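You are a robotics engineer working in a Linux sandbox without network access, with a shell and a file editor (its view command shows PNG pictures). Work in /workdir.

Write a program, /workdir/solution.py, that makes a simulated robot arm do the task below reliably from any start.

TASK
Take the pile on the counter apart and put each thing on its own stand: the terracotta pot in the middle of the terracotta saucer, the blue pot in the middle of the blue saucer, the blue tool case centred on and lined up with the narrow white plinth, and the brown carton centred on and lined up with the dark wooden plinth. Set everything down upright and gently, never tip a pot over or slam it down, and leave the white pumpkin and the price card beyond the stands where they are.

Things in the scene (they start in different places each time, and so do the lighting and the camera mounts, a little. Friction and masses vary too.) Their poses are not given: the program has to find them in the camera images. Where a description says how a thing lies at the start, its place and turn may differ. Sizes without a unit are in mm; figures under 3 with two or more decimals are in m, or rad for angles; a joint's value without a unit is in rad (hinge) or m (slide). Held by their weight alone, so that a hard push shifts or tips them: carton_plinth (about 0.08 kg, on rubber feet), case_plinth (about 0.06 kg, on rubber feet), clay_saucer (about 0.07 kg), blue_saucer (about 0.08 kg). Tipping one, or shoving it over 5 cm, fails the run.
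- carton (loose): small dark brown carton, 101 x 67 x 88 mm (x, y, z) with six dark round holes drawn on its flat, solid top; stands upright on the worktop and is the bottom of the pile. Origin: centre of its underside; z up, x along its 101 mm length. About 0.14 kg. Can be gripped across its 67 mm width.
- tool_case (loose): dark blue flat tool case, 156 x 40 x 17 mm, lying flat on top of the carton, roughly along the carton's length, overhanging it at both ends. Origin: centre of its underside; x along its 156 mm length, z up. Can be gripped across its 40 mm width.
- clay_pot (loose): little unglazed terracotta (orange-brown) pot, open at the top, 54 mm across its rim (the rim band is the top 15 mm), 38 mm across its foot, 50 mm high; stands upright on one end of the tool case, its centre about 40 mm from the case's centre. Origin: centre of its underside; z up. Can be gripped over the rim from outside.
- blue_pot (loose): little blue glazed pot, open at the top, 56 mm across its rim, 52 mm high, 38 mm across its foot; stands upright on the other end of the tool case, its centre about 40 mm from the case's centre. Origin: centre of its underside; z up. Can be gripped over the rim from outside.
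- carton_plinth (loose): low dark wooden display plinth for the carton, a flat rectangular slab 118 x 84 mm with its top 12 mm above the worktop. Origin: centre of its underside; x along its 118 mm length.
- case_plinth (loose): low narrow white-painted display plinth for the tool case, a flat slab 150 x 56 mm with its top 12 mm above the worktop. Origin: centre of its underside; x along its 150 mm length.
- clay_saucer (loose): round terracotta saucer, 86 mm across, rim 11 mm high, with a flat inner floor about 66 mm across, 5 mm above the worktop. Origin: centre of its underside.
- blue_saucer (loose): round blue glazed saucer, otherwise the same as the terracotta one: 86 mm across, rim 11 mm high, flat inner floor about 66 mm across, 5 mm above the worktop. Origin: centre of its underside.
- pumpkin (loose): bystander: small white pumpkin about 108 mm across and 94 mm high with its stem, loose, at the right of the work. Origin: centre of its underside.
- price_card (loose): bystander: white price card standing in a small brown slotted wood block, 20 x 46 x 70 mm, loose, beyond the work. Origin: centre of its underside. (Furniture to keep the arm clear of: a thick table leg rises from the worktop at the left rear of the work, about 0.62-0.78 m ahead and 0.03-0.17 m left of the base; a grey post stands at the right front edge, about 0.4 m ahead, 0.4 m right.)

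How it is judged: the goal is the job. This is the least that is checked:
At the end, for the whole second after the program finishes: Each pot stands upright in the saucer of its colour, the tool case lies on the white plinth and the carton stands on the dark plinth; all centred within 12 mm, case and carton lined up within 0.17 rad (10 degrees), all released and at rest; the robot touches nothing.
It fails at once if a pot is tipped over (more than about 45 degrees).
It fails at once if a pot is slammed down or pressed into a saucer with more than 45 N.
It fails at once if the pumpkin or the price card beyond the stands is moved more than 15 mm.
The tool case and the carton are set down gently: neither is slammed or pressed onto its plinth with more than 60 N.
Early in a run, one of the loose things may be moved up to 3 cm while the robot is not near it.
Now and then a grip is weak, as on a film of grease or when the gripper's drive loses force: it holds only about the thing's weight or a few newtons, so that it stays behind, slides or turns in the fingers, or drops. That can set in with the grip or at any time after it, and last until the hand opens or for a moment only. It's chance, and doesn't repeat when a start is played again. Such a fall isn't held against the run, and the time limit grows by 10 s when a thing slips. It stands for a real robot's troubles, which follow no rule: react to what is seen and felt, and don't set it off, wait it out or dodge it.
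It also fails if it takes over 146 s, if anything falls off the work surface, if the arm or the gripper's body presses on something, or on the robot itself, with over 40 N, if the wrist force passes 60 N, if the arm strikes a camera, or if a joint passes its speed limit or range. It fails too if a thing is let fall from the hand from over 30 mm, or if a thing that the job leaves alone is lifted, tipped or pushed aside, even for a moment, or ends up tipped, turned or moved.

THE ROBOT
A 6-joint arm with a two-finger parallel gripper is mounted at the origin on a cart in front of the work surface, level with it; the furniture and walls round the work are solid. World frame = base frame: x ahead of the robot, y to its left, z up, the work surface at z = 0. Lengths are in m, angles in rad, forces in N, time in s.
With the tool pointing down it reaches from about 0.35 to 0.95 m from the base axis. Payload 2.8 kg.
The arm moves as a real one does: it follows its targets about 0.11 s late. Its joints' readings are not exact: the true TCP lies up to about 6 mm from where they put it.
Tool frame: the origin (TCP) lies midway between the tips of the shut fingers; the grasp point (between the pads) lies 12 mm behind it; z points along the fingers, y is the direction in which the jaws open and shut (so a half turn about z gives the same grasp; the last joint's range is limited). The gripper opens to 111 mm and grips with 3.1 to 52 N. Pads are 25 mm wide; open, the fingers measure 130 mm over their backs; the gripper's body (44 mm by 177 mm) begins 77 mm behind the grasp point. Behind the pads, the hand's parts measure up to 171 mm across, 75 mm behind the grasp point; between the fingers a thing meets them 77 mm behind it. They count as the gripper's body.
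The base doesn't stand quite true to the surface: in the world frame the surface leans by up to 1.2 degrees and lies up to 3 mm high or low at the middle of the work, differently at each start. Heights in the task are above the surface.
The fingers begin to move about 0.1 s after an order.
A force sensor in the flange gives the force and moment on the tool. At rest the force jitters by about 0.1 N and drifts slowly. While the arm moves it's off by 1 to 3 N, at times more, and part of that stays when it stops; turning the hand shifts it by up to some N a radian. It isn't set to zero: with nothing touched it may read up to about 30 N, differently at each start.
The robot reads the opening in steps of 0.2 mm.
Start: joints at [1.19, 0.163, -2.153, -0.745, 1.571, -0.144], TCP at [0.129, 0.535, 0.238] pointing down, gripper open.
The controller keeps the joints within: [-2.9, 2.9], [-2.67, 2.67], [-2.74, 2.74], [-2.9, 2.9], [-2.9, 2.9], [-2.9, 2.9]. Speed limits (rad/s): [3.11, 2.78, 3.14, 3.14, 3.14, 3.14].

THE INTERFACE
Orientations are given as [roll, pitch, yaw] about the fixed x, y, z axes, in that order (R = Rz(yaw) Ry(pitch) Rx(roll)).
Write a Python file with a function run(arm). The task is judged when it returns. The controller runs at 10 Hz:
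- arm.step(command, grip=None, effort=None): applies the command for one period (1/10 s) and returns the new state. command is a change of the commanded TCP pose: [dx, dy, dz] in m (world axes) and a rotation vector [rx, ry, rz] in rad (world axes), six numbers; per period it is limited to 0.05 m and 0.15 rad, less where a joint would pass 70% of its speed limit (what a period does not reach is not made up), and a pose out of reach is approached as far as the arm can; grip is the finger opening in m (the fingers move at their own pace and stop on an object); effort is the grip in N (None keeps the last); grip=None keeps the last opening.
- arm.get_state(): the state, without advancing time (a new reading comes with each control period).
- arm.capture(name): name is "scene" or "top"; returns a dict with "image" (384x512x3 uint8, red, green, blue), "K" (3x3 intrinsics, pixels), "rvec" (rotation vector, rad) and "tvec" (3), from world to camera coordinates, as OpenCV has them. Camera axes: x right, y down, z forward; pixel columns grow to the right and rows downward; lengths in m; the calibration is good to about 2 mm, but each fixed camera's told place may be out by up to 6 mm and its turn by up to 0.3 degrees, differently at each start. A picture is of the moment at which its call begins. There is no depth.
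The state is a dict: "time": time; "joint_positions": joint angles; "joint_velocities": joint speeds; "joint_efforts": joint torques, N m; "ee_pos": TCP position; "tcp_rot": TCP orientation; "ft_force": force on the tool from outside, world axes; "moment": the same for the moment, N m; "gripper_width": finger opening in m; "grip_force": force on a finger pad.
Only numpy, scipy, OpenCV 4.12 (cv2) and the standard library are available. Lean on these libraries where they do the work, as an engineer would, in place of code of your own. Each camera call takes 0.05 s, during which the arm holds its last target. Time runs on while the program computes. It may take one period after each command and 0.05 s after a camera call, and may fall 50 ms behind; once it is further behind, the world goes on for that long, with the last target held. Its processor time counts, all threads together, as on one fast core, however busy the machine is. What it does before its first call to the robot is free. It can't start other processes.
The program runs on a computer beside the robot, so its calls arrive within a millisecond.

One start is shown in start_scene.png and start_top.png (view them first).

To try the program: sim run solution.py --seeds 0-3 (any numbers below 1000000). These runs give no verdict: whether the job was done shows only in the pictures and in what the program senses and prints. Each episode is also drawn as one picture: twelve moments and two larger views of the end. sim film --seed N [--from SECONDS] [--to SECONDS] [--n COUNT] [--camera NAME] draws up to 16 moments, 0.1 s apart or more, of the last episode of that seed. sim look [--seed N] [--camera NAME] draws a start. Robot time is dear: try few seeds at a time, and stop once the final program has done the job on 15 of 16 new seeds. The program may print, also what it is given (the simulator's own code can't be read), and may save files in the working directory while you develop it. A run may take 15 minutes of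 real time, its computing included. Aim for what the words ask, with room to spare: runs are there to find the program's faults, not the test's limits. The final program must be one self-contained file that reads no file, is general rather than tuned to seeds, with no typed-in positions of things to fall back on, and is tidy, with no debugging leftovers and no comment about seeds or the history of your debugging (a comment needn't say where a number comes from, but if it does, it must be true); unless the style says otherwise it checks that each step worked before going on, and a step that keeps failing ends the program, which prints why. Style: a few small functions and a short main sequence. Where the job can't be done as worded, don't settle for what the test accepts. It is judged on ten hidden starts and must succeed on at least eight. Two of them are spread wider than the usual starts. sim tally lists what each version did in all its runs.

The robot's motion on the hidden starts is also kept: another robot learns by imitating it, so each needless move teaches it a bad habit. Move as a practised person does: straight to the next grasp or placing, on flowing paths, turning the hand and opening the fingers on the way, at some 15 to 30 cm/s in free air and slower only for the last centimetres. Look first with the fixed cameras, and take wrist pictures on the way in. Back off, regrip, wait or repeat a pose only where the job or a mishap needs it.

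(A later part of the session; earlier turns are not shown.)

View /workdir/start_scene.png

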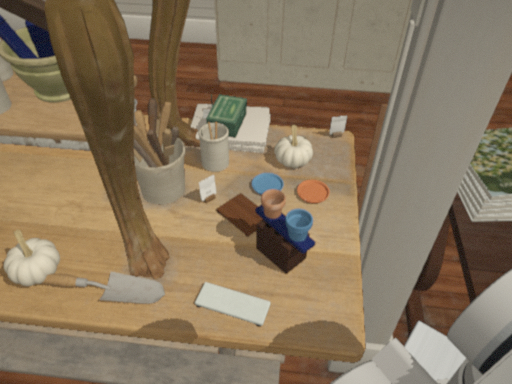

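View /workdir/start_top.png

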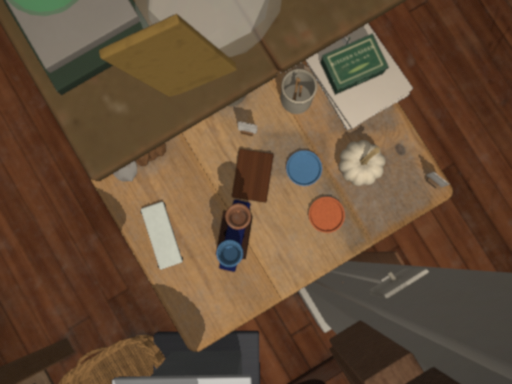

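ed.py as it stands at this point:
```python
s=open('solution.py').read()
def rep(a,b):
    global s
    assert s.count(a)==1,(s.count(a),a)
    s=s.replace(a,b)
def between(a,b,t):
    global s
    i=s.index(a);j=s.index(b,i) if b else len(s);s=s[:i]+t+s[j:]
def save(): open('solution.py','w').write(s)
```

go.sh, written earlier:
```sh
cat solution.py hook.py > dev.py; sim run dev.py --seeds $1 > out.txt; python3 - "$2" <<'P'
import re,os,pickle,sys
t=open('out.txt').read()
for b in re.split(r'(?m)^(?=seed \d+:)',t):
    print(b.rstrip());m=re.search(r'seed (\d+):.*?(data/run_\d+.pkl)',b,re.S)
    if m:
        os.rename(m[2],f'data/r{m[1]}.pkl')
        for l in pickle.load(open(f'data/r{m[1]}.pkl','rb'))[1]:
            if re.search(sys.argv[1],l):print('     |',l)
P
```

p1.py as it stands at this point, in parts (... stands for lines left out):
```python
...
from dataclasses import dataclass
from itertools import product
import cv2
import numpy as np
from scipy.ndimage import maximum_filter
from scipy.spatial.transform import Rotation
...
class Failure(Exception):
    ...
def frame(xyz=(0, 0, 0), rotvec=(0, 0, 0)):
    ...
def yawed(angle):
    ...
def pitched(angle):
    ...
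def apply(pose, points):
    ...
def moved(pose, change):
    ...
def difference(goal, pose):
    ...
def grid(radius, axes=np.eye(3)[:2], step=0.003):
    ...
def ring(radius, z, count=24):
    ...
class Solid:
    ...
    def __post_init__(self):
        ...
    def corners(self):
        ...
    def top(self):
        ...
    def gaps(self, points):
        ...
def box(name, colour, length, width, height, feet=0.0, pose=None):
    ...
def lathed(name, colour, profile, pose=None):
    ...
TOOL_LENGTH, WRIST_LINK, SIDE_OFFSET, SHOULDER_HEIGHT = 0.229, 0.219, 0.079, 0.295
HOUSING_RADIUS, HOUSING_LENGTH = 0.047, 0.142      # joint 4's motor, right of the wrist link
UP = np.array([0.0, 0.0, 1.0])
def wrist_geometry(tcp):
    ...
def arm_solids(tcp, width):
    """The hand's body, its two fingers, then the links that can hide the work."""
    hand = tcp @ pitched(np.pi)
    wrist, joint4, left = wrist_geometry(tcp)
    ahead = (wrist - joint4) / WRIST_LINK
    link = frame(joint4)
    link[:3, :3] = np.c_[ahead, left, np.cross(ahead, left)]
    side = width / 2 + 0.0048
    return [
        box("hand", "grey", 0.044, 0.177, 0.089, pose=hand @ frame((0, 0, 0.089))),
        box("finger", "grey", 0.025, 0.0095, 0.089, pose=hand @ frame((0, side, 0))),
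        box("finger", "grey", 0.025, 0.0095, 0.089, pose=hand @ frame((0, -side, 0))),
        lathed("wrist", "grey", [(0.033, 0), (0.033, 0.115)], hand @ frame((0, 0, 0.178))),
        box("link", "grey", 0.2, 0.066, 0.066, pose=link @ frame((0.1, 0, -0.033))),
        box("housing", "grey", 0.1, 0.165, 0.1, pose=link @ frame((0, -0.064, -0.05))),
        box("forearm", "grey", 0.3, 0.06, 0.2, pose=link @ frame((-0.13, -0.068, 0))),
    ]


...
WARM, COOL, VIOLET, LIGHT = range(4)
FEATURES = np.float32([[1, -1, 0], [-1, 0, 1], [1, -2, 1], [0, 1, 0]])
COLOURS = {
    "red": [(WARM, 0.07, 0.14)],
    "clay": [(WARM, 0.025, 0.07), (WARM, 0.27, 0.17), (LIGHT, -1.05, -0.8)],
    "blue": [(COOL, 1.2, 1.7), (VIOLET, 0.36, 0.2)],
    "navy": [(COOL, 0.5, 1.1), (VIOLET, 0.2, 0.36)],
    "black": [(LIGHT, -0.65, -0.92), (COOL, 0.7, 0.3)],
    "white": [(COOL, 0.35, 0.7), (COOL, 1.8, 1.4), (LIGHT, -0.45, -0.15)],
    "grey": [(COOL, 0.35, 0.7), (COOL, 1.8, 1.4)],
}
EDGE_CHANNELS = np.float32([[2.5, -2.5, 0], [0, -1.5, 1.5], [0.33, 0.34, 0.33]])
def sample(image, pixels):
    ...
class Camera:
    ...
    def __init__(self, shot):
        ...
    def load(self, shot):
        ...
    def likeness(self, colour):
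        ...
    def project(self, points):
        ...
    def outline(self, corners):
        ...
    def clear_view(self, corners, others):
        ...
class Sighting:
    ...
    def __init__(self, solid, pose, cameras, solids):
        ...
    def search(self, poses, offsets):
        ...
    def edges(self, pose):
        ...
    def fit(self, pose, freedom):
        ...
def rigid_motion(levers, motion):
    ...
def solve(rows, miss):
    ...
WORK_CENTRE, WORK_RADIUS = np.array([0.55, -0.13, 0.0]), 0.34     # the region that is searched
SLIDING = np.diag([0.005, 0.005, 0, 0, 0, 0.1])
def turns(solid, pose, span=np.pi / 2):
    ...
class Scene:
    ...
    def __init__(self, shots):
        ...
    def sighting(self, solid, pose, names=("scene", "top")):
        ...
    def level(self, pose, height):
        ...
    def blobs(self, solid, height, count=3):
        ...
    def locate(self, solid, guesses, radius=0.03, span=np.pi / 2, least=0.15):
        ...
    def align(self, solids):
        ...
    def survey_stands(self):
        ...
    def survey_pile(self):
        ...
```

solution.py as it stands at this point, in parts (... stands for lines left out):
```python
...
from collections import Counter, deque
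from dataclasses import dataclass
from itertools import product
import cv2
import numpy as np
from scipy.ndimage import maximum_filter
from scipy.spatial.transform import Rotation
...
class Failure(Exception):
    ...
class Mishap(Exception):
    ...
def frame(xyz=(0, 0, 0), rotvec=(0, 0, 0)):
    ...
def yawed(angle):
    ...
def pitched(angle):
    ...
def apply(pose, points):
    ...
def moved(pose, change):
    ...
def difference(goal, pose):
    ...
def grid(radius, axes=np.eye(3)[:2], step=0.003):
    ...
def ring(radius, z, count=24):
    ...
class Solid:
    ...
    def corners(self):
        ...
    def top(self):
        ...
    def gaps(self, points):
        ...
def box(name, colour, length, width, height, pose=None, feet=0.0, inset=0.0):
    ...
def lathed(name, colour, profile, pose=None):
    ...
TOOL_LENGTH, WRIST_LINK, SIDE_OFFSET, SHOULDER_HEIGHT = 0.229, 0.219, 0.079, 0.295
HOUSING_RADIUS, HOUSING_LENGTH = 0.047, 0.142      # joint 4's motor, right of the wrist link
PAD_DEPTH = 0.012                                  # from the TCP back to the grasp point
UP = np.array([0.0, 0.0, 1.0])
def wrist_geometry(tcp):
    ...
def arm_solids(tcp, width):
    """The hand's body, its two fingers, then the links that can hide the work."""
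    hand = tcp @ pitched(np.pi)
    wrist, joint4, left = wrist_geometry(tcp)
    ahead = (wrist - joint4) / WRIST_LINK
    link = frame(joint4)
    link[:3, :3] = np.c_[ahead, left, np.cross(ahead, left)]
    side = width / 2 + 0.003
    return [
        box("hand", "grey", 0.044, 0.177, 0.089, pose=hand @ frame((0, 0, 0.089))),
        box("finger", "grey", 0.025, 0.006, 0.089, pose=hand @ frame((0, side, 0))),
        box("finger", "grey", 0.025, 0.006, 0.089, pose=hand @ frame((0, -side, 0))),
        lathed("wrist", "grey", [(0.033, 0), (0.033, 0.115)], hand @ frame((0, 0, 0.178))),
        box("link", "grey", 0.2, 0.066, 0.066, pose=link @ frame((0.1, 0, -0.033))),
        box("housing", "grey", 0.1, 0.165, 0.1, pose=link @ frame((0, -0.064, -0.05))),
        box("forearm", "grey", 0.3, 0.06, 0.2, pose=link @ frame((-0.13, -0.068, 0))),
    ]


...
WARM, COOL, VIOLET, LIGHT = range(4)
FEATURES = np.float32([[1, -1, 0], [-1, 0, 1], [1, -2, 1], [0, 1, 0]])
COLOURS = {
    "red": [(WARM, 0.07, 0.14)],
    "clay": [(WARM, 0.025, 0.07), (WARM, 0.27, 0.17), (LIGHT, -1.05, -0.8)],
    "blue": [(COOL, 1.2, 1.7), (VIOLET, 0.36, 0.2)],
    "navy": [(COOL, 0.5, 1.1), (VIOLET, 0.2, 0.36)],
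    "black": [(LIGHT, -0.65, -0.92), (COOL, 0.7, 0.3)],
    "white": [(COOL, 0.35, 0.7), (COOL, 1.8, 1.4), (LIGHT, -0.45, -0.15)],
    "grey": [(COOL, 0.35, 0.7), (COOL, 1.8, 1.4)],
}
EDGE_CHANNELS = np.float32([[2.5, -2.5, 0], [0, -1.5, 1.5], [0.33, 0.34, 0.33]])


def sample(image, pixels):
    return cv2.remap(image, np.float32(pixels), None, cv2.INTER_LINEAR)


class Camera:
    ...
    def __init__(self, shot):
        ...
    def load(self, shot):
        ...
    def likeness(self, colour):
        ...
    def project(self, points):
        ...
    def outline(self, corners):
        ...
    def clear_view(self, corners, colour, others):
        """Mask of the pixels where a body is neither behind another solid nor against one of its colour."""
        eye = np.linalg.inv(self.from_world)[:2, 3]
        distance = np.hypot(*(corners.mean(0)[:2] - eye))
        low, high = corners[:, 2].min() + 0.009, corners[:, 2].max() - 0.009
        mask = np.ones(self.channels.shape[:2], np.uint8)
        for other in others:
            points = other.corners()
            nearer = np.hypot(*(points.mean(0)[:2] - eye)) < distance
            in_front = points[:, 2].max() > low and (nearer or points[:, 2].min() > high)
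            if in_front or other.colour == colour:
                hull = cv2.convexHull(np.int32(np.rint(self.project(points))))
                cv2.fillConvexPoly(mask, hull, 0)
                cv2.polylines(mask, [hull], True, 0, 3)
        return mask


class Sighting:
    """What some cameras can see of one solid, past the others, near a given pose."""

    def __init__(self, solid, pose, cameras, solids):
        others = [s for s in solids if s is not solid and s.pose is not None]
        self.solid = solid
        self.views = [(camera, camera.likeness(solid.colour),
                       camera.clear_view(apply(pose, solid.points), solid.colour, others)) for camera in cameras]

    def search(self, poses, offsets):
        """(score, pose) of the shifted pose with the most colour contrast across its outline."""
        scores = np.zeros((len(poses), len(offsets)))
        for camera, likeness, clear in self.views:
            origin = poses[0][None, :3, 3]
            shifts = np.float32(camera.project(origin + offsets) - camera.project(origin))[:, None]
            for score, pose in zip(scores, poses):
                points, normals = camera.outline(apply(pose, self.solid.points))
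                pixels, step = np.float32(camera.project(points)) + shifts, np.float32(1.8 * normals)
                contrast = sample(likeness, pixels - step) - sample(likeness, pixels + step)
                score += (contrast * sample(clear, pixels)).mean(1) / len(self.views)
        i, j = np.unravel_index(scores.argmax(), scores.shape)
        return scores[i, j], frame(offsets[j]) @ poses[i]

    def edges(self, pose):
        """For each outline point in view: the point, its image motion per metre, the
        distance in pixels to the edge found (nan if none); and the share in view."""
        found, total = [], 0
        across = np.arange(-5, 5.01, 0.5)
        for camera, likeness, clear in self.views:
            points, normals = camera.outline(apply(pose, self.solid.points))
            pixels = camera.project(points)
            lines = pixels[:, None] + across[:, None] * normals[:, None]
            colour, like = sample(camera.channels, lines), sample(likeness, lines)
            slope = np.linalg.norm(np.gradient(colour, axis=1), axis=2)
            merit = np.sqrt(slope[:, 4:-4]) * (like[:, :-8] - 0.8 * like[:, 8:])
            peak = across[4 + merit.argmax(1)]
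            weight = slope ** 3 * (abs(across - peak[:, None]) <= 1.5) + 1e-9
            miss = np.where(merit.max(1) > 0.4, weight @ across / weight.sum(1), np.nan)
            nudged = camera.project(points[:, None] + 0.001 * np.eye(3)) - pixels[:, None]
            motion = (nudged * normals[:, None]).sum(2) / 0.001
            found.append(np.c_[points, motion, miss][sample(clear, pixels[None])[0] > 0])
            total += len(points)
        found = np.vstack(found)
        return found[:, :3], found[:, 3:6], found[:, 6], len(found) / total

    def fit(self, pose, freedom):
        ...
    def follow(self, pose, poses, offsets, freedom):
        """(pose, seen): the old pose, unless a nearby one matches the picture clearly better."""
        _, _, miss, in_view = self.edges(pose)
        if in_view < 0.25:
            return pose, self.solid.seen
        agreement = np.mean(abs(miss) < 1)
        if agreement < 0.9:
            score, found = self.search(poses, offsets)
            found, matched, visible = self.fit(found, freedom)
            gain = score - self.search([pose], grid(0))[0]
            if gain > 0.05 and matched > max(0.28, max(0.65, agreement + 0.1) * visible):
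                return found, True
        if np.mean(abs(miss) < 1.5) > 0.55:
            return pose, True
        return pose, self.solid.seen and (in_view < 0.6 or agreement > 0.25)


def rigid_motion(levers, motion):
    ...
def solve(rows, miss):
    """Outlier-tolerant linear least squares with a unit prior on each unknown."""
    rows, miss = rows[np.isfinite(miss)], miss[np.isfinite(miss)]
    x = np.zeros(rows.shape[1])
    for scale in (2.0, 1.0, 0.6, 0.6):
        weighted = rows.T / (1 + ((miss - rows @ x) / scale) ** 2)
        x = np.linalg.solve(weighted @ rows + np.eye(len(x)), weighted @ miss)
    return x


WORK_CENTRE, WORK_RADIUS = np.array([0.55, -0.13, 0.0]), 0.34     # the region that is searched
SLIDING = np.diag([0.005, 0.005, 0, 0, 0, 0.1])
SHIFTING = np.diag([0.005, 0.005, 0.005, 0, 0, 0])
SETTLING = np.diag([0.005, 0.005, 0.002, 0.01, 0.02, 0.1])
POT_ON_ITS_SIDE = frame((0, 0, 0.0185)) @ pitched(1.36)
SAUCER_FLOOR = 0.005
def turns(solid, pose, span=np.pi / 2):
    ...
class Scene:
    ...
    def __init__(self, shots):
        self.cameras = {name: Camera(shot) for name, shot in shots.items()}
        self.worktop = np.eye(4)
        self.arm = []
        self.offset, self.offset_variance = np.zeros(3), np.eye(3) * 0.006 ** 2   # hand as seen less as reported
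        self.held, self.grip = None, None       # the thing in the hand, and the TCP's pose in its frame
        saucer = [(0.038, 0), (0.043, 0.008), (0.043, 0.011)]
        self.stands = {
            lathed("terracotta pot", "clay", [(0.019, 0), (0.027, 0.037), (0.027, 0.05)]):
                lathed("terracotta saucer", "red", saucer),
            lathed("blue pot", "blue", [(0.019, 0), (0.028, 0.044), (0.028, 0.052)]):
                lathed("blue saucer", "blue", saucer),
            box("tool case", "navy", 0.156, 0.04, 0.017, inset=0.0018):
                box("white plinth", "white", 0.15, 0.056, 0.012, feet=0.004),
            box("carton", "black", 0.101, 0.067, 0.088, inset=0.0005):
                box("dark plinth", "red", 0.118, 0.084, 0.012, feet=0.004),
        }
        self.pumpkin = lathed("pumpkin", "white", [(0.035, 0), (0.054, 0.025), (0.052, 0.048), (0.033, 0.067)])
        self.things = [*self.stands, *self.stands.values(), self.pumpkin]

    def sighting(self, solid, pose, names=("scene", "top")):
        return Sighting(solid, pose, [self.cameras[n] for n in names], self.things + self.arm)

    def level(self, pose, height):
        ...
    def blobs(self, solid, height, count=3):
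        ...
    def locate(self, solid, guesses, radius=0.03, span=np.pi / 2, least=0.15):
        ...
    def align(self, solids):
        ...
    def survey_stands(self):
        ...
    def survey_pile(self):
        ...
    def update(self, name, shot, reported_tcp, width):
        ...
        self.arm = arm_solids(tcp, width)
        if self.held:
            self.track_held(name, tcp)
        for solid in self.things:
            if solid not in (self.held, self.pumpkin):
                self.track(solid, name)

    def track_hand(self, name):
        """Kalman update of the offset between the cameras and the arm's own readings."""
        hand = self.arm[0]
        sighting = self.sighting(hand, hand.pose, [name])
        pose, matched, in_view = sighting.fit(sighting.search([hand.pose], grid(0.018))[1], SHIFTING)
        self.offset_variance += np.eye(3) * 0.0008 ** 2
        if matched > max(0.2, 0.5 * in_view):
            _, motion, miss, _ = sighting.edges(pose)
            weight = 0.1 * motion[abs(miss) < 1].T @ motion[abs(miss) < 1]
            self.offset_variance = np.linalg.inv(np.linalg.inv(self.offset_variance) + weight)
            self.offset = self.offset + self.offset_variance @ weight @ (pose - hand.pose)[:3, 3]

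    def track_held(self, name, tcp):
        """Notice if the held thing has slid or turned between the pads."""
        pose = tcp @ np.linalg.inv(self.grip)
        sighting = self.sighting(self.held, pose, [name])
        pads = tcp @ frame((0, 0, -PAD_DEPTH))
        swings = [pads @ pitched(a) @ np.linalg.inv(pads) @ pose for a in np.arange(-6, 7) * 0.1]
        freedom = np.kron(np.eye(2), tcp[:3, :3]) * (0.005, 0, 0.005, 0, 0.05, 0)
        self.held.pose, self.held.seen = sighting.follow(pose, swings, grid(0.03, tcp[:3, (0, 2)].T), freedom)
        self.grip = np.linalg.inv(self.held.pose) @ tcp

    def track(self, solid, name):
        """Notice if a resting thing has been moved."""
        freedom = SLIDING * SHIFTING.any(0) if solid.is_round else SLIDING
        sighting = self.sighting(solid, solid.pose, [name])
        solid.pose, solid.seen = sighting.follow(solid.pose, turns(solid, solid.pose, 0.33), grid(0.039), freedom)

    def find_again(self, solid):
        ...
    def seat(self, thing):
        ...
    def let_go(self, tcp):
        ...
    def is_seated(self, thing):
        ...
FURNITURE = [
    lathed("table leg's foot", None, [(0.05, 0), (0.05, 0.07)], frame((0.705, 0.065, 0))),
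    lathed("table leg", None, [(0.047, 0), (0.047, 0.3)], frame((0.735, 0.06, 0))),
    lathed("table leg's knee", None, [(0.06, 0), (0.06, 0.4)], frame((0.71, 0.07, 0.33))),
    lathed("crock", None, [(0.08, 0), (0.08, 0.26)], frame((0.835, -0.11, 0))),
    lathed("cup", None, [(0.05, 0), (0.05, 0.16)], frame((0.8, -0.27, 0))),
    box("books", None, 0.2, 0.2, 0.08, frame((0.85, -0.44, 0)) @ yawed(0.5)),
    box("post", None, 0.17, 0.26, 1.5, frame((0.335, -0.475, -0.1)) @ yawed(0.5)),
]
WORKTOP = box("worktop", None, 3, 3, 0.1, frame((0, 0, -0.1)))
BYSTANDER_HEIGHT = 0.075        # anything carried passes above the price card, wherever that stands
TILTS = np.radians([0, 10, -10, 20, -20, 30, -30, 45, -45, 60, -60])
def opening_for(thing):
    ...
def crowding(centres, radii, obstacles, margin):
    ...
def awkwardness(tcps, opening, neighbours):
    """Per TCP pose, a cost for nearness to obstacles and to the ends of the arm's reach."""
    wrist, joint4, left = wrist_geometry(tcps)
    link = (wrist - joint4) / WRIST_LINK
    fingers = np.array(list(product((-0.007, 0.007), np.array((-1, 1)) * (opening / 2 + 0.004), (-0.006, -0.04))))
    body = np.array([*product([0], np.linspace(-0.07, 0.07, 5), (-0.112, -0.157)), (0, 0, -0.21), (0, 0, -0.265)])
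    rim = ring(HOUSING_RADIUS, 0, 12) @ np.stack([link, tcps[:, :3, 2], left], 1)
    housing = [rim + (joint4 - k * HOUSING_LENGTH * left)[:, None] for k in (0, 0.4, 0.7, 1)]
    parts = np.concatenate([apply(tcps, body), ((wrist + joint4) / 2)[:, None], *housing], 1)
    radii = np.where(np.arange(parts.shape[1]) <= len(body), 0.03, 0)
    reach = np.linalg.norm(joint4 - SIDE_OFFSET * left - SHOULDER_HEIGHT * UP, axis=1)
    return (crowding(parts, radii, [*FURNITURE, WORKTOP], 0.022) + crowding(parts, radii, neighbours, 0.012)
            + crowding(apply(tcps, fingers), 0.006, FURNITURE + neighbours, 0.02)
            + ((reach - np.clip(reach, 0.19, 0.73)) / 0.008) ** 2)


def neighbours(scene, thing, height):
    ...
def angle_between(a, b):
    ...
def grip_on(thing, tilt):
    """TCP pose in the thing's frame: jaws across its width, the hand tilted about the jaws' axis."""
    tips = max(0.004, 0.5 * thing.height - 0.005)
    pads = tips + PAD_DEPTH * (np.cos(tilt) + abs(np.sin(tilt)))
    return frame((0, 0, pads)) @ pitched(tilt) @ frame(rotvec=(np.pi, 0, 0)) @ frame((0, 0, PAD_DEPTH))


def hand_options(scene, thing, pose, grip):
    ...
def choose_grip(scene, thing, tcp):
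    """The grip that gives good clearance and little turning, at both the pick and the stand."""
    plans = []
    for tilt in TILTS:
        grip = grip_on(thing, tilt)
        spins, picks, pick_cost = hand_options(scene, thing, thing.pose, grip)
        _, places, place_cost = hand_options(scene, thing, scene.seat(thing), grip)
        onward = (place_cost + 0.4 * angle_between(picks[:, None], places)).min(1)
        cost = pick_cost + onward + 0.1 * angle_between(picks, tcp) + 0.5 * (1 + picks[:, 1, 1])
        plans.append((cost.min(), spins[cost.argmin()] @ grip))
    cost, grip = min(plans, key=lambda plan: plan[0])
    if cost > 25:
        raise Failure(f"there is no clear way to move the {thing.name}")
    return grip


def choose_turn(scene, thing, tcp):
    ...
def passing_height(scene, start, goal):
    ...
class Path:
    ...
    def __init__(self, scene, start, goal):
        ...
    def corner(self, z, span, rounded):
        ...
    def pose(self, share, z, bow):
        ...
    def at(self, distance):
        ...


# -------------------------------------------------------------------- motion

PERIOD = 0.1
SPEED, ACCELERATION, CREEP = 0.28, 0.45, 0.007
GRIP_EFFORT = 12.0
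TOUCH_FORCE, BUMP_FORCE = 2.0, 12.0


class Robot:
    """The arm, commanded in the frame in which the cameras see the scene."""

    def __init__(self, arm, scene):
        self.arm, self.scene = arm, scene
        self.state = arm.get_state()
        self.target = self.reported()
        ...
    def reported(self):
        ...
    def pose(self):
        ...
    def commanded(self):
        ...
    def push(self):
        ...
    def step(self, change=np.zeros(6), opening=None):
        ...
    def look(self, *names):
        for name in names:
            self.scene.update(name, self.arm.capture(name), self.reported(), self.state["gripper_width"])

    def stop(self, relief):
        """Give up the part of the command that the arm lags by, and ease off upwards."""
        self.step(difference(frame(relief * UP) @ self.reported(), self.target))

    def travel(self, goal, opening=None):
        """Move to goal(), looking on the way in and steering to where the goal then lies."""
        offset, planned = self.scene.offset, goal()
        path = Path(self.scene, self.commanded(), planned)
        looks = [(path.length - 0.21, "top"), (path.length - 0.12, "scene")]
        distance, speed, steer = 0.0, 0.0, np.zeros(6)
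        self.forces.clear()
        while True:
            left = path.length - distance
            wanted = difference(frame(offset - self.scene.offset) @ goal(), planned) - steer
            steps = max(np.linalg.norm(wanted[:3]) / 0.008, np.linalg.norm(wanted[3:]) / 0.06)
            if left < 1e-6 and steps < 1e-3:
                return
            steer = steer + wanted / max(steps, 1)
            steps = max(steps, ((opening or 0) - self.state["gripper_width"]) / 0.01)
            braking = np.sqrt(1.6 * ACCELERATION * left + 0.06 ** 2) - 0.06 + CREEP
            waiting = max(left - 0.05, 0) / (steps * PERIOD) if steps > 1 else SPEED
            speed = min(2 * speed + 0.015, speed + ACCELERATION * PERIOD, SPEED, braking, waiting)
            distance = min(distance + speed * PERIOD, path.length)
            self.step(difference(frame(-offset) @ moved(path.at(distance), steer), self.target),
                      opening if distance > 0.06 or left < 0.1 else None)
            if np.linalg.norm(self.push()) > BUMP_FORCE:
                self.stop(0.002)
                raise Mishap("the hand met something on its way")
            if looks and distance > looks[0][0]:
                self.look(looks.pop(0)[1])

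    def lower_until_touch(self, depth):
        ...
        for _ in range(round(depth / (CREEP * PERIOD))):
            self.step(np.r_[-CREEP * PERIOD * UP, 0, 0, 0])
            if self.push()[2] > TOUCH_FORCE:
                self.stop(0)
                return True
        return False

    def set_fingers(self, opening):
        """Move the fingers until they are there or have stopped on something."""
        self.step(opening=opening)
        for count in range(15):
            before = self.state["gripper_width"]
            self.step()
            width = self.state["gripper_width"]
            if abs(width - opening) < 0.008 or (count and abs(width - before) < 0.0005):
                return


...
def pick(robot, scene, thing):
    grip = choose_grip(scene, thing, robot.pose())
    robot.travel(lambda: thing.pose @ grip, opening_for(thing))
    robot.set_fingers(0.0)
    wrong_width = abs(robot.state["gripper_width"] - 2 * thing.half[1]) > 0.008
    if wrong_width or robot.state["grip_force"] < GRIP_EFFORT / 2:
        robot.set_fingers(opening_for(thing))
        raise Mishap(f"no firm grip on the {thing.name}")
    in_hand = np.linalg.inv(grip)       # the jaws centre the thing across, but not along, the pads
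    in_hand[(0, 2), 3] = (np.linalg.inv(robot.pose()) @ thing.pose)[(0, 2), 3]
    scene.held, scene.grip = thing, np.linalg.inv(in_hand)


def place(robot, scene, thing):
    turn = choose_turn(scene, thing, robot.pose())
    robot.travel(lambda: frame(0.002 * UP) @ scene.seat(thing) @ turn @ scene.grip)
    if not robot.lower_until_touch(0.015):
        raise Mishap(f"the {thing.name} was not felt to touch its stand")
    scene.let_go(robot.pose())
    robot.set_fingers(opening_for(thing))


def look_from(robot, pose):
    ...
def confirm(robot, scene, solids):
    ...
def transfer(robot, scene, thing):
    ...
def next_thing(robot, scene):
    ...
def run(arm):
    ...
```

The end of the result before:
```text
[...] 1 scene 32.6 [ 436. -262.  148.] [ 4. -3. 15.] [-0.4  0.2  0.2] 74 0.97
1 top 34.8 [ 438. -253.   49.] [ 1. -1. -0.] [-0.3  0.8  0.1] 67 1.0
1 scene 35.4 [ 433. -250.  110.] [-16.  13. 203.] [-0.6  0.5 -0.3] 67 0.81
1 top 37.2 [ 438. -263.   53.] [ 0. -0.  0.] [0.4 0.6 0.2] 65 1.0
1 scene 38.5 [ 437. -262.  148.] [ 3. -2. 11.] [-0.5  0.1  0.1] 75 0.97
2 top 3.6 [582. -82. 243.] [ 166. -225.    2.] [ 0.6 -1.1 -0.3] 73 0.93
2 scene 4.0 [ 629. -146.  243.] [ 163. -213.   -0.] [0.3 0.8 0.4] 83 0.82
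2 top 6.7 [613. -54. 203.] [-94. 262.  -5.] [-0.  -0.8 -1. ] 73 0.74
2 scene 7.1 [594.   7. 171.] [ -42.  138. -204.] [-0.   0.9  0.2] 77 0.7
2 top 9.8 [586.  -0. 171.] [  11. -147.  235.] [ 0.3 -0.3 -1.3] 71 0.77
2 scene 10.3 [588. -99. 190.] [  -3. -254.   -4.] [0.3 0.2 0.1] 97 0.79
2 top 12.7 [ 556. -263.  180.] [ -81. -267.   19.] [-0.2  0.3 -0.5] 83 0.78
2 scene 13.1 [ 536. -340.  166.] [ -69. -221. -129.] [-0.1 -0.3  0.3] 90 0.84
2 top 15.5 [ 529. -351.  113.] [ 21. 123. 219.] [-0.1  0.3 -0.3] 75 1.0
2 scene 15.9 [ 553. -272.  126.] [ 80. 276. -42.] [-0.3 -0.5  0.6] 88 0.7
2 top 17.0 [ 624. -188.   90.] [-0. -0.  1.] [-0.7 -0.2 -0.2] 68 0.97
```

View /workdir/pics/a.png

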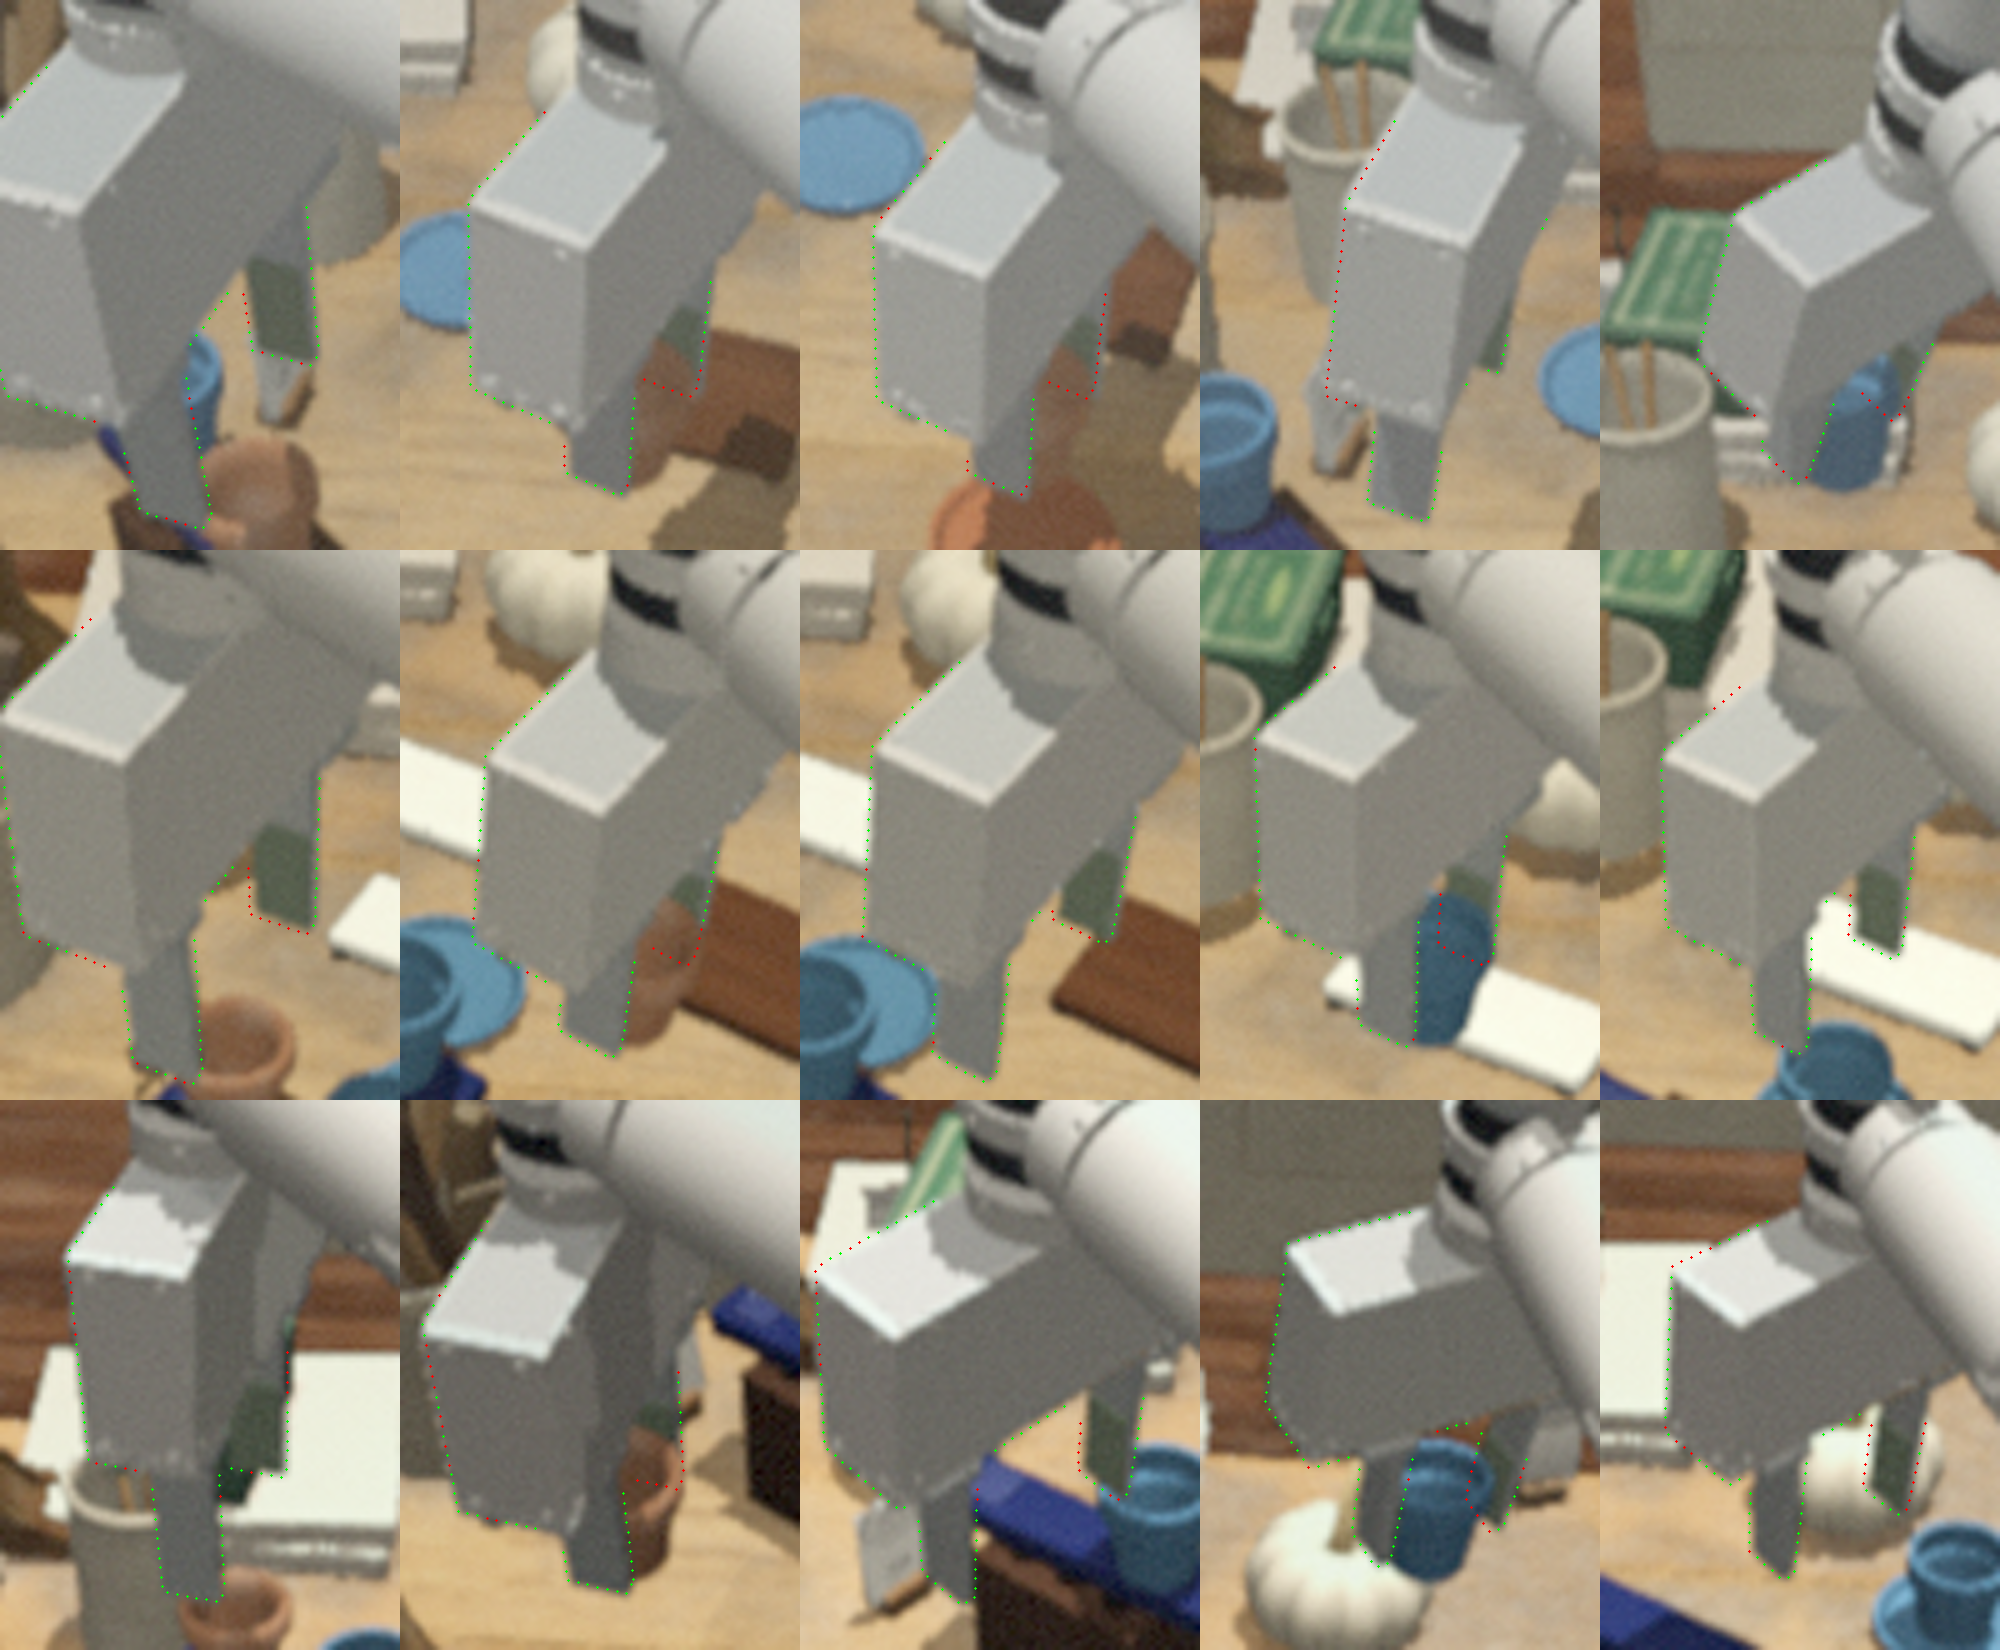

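```bash
cd /workdir; python3 - <<'E'
from ed import *
between('    side = width / 2','        box("link"','''    side = width / 2 + 0.004
    return [
        box("hand", "grey", 0.044, 0.177, 0.09, pose=hand @ frame((0, 0, 0.095))),
        box("finger", "grey", 0.025, 0.008, 0.095, pose=hand @ frame((0, side, 0))),
        box("finger", "grey", 0.025, 0.008, 0.095, pose=hand @ frame((0, -side, 0))),
        lathed("wrist", "grey", [(0.033, 0), (0.033, 0.115)], hand @ frame((0, 0, 0.185))),
''')
between('class Sighting','    def edges','''class Sighting:
    """What some cameras can see of a body, past the other solids, near a given pose.
    The body is one or more solids that move as one; its pose is that of the first."""

    def __init__(self, body, pose, cameras, solids):
        self.solid, self.views = body[0], []
        for camera, part in product(cameras, body):
            corners = part.points if part is self.solid else apply(np.linalg.inv(pose), part.corners())
            others = [s for s in solids if s is not part and s.pose is not None]
            clear = camera.clear_view(apply(pose, corners), part.colour, others)
            self.views.append((camera, corners, camera.likeness(part.colour), clear))

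    def search(self, poses, offsets):
        """(score, pose) of the shifted pose with the most colour contrast across its outline."""
        sums, counts = np.zeros((len(poses), len(offsets))), np.zeros((len(poses), 1))
        for camera, corners, likeness, clear in self.views:
            origin = poses[0][None, :3, 3]
            shifts = np.float32(camera.project(origin + offsets) - camera.project(origin))[:, None]
            for k, pose in enumerate(poses):
                points, normals = camera.outline(apply(pose, corners))
                pixels, step = np.float32(camera.project(points)) + shifts, np.float32(1.8 * normals)
                contrast = sample(likeness, pixels - step) - sample(likeness, pixels + step)
                sums[k] += (contrast * sample(clear, pixels)).sum(1)
                counts[k] += len(points)
        scores = sums / counts
        i, j = np.unravel_index(scores.argmax(), scores.shape)
        return scores[i, j], frame(offsets[j]) @ poses[i]

''')
rep('''        for camera, likeness, clear in self.views:
            points, normals = camera.outline(apply(pose, self.solid.points))''','''        for camera, corners, likeness, clear in self.views:
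            points, normals = camera.outline(apply(pose, corners))''')
rep('Sighting(solid, pose, [','Sighting([solid], pose, [')
rep('''            if gain > 0.05 and matched''','''            change = np.linalg.norm(difference(found, pose) / np.repeat((0.0035, 0.06), 3))
            if change > 1 and gain > 0.05 and matched''')
rep('''    "clay": [''','''    "brown": [(WARM, 0.07, 0.14)],
    "clay": [''')
rep('"dark plinth", "red"','"dark plinth", "brown"')
rep('EDGE_CHANNELS =','LOOK_ALIKE = {"black": "brown"}      # in shadow\nEDGE_CHANNELS =')
rep('other.colour == colour:','other.colour in (colour, LOOK_ALIKE.get(colour)):')
rep('''        self.offset, self.offset_variance = np.zeros(3), np.eye(3) * 0.006 ** 2   # hand as seen less as reported
''','''        self.offset = np.zeros(3)               # where the hand is seen, less where the arm reports it
        self.offset_evidence = deque(maxlen=8)
''')
between('    def track_hand','    def track(self','''    def track_hand(self, name):
        """Refit the offset between the cameras and the arm's readings to the latest views of the hand."""
        expected = self.arm[0].pose
        sighting = Sighting(self.arm[:3], expected, [self.cameras[name]], self.things + self.arm)
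        guesses = expected, sighting.search([expected], grid(0.021))[1]
        pose, matched, in_view = max((sighting.fit(g, SHIFTING) for g in guesses), key=lambda fit: fit[1])
        if matched > max(0.12, 0.55 * in_view):
            _, motion, miss, _ = sighting.edges(pose)
            self.offset_evidence.append(np.c_[motion, miss + motion @ (self.offset + (pose - expected)[:3, 3])])
            evidence = np.vstack(self.offset_evidence)
            self.offset = 0.002 * solve(0.002 * evidence[:, :3], evidence[:, 3])

    def track_held(self, name, tcp):
        """Notice if the held thing has slid down or turned between the pads."""
        pose = tcp @ np.linalg.inv(self.grip)
        pads = tcp @ frame((0, 0, -PAD_DEPTH))
        swings = [pads @ pitched(a) @ np.linalg.inv(pads) @ pose for a in np.arange(-6, 7) * 0.1]
        axes = np.array([np.cross(UP, tcp[:3, 1]) / 2, UP])
        slides = grid(0.018, axes) - 0.018 * UP
        freedom = np.kron(np.eye(2), tcp[:3, :3]) * (0.002, 0, 0.002, 0, 0.02, 0)
        self.held.pose, _ = self.sighting(self.held, pose, [name]).follow(pose, swings, slides, freedom)
        self.grip = np.linalg.inv(self.held.pose) @ tcp

''')
rep('for scale in (2.0, 1.0, 0.6, 0.6)','for scale in (3.0, 1.5, 0.8, 0.6)')
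rep('tips = max(0.004,','tips = max(0.005,')
rep('(-0.112, -0.157)','(-0.115, -0.163)')
rep('0.5 * (1 + picks[:, 1, 1])','0.7 * (1 - picks[:, :3, 1] @ OPEN_TO_VIEW)')
rep('''TILTS =''','''OPEN_TO_VIEW = (-0.43, -0.9, 0)     # jaws along this line leave their load visible to the scene camera
TILTS =''')
rep('TOUCH_FORCE, BUMP_FORCE = 2.0, 12.0','''TOUCH_FORCE, LANDING_FORCE, BUMP_FORCE = 2.0, 6.0, 12.0      # felt when creeping, braking and travelling
LOOKS = [(0.21, "top"), (0.12, "scene")]                     # (distance from the goal, camera)
FIRST_LOOKS = [(0.36, "scene"), (0.28, "top"), (0.2, "scene"), (0.15, "top"), (0.1, "scene")]''')
between('    def travel','    def set_fingers','''    def travel(self, goal, looks=(), opening=None, slack=0.0):
        """Move to goal(), looking on the way in and steering to where the goal then lies.
        Returns True if the hand or its load lands on something within slack of the goal."""
        offset, planned, looks = self.scene.offset, goal(), list(looks)
        path = Path(self.scene, self.commanded(), planned)
        done, left, speed, steer = 0.0, path.length, 0.0, np.zeros(6)
        while True:
            wanted = difference(frame(offset - self.scene.offset) @ goal(), planned) - steer
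            steps = max(np.linalg.norm(wanted[:3]) / 0.008, np.linalg.norm(wanted[3:]) / 0.06)
            if left < 1e-6 and steps < 1e-3:
                return False
            steer = steer + wanted / max(steps, 1)
            speed = next_speed(speed, left, max(steps, ((opening or 0) - self.state["gripper_width"]) / 0.01))
            done, left = done + speed * PERIOD, max(left - speed * PERIOD, 0)
            self.step(difference(frame(-offset) @ moved(path.at(done), steer), self.target),
                      opening if done > 0.06 or left < 0.1 else None)
            if done < 0.02:         # leaving a contact changes the force too
                self.forces.extend([self.state["ft_force"]] * self.forces.maxlen)
            if left < slack and self.push()[2] > LANDING_FORCE:
                self.stop(0.0005)
                return True
            if np.linalg.norm(self.push()) > BUMP_FORCE:
                self.stop(0.002)
                raise Mishap("the hand met something on its way")
            if looks and left < looks[0][0]:
                self.look(looks.pop(0)[1])

    def lower_until_touch(self, depth):
        """Creep down until the load is carried from below, or for depth at most."""
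        for _ in range(round(depth / (CREEP * PERIOD))):
            self.step(np.r_[-CREEP * PERIOD * UP, 0, 0, 0])
            if self.push()[2] > TOUCH_FORCE:
                self.stop(0)
                return

''')
rep('''class Robot:''','''def next_speed(speed, left, steps_needed):
    """Start softly, brake to a creep, and allow time for what must be done before the last 5 cm."""
    braking = np.sqrt(1.6 * ACCELERATION * left + 0.06 ** 2) - 0.06 + CREEP
    waiting = max(left - 0.05, 0) / (steps_needed * PERIOD) if steps_needed > 1 else SPEED
    return min(2 * speed + 0.015, speed + ACCELERATION * PERIOD, SPEED, braking, waiting)


class Robot:''')
rep('''    robot.travel(lambda: thing.pose @ grip, opening_for(thing))
''','''    looks = LOOKS if scene.offset_evidence else FIRST_LOOKS
    if robot.travel(lambda: thing.pose @ grip, looks, opening_for(thing), slack=0.005):
        robot.stop(0.003)       # fingertips that rest on the support would drag it as they close
''')
between('    robot.travel(lambda: frame(0.002','    scene.let_go','''    if not robot.travel(lambda: frame(0.0025 * UP) @ scene.seat(thing) @ turn @ scene.grip, LOOKS, slack=0.03):
        robot.lower_until_touch(0.009)
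''')
save()
E
bash go.sh 0,1,5 'PICK|TOUCH|MOVED|SLID|LOST|FIND|^[0-4]\.'
```

```text

seed 0: ran (55.41 s, 0.36 s of it while the program computed)
  peaks (forces smoothed over 0.04 s; joint_speed as a share of its limit): {'wrist_N': 22.86, 'joint_speed': 0.69}
  printed:
    18.5 s: the tool case slipped out of the fingers
    Stopped: the carton is not on its stand after five tries.
    data/run_1799216955284443439.pkl
     | 0.00 PICK terracotta pot [605.5 -13.2 126.3] [ 1.1 -0.4  7.7] c=0.0
     | 2.46 look scene 40ms off [ 1.3 -1.   0.4]
     | 2.81 look top 32ms off [ 2.5 -1.8 -2.4]
     | 3.16 look scene 29ms off [ 2.3 -2.1 -2.4]
     | 3.41 look top 35ms off [ 2.4 -2.3 -2.8]
     | 3.66 look scene 35ms off [ 2.3 -2.4 -2.9] MOVED white plinth [ 9.3 13.2  0. ] [ 0.  -0.  -0.1]
     | 8.31 TOUCH None [1.  0.4 0.7] F [-3.1  1.4 12.4]
     | 8.71 PICK blue pot [683.7 -38.7 131.3] [  1.  -20.7  28.1] c=0.0 TILT
     | 13.26 look scene 27ms off [ 1.2 -3.  -3.4] MOVED terracotta pot [-3.5  0.7  0. ] [0. 0. 0.]
     | 14.81 TOUCH None [ 1.1 -0.1  2.2] F [-0.8  0.7  6. ]
     | 15.11 PICK tool case [646.4 -29.2 100.1] [  1.4 -30.  -19.2] c=0.0 TILT
     | 19.21 PICK tool case [646.4 -29.2 100.1] [  1.4 -30.  -19.2] c=0.0 TILT
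     | 23.91 TOUCH None [ 0.5  0.3 -1.2] F [-0.6 -0.4  6.4]
     | 24.21 PICK carton [641.9 -27.7  42.4] [  1.2  -9.8 -18.3] c=1.0 TILT
     | 31.21 look scene 53ms off [ 1.  -2.6 -3.2] seen blue pot MOVED carton [-6.7  0.4  0. ] [-0.   0.   0.8] seen carton
     | 31.21 PICK carton [ 477.  -265.3   47.1] [ 1.1 -0.4 15.1] c=0.0
     | 37.11 look scene 62ms off [-0.1 -2.7 -3.7] MOVED carton [-3.9  2.   0. ] [-0.   0.   0.8] seen carton
     | 37.11 PICK carton [ 477.6 -264.    47.1] [ 1.1 -0.4 14.8] c=0.0
     | 42.71 look scene 55ms off [-0.2 -2.9 -4. ] MOVED carton [-5.2  0.   0. ] [-0.   0.   0.9] seen carton
     | 42.71 PICK carton [ 478.2 -265.5   47.1] [ 1.1 -0.4 15.1] c=0.0
     | 48.31 look scene 47ms off [-0.2 -3.  -4.2] MOVED carton [-5.5  1.7  0. ] [0.  0.  0.2] seen carton
     | 48.31 PICK carton [ 476.7 -263.7   47.1] [ 1.1 -0.4 14.3] c=0.0
     | 54.01 look scene 53ms off [-0.3 -2.9 -4.1] MOVED carton [-4.9  0.7  0. ] [-0.  -0.   0.4] seen carton
seed 1: ran (31.7 s, 0.35 s of it while the program computed)
  peaks (forces smoothed over 0.04 s; joint_speed as a share of its limit): {'wrist_N': 16.35, 'joint_speed': 0.44}
  printed:
    17.2 s: the tool case slipped out of the fingers
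    Done: each thing is on its stand.
    data/run_1799216924250034604.pkl
     | 0.00 PICK terracotta pot [585.1 -41.5 124.6] [  0.6   0.6 -10.9] c=0.0
     | 2.55 look scene 38ms off [-0.7  1.1 -2. ]
     | 2.80 look top 23ms off [ 0.5  0.5 -3.7]
     | 3.15 look scene 23ms off [ 0.3  0.4 -3.9]
     | 3.40 look top 23ms off [ 0.5  0.4 -4. ]
     | 3.65 look scene 30ms off [ 0.5  0.4 -4.2]
     | 6.10 look top 36ms off [ 0.5  0.4 -4.2] MOVED dark plinth [ -8.7 -18.8   0. ] [-0.  -0.   0.2]
     | 8.10 TOUCH None [0.9 0.3 1.8] F [-3.   3.4 14.9]
     | 8.50 PICK blue pot [505.2 -41.4 126.1] [  0.4   0.7 -27. ] c=0.0
     | 13.80 TOUCH None [0.6 0.2 1.5] F [-1.7  0.4  8.4]
     | 14.20 PICK tool case [543.9 -39.8  92.9] [0.7 0.5 0.1] c=0.0
     | 18.00 look scene 41ms off [-0.4  1.1 -4.4] MOVED tool case [-2.1  3.2  0. ] [-0.   0.   0.3] seen tool case
     | 18.00 PICK tool case [541.8 -36.5  92.9] [0.7 0.5 0.4] c=0.0
     | 22.60 TOUCH None [ 1.3 -0.3  3. ] F [-2.   1.6  7.8]
     | 22.90 PICK carton [543.4 -43.4  38.8] [ 0.7  0.5 -1.4] c=0.0
     | 28.70 TOUCH None [ 1.3 -0.2  2.8] F [-3.7  3.8 12.9]
seed 5: stopped at 13.87 s: the arm or the gripper's body pressed on something with over 40 N (arm forearm on column_c0) (13.87 s, 0.35 s of it while the program computed)
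  peaks (forces smoothed over 0.04 s; joint_speed as a share of its limit): {'wrist_N': 5.27, 'joint_speed': 0.25}
  printed:
    data/run_1799216912445284614.pkl
seed 0 drawn, picture: /workdir/pics/film_24_0.png
seed 1 drawn, picture: /workdir/pics/film_24_1.png
seed 5 drawn, picture: /workdir/pics/film_24_5.png
3 run
     | 0.00 PICK terracotta pot [ 664.8 -191.7  123.5] [  0.6   0.  -14.9] c=0.0
     | 3.15 look scene 54ms off [ 0.3 -0.2  0.4] MOVED white plinth [ 18.7 -14.5   0. ] [0.  0.  0.2]
     | 3.40 look top 23ms off [ 3.2 -2.6 -3.1]
     | 3.75 look scene 33ms off [ 3.2 -2.5 -3.1]
     | 4.00 look top 22ms off [ 3.2 -2.7 -3.2]
     | 4.25 look scene 41ms off [ 3.3 -2.6 -3.2]
     | 7.25 look scene 27ms off [ 3.1 -2.5 -3.2] SLID terracotta pot [8.2 0.  3.2] [0.  6.5 0. ]
     | 8.90 TOUCH None [0.4 0.3 0.1] F [-0.1 -1.   1.9]
     | 9.30 PICK blue pot [ 585.1 -189.7  126.3] [  0.5  -9.7 -45.2] c=0.0 TILT
     | 13.45 look scene 27ms off [ 2.7 -2.2 -3.1] SLID blue pot [ 7.7  0.  -0.4] [-0. 11. -0.]
```

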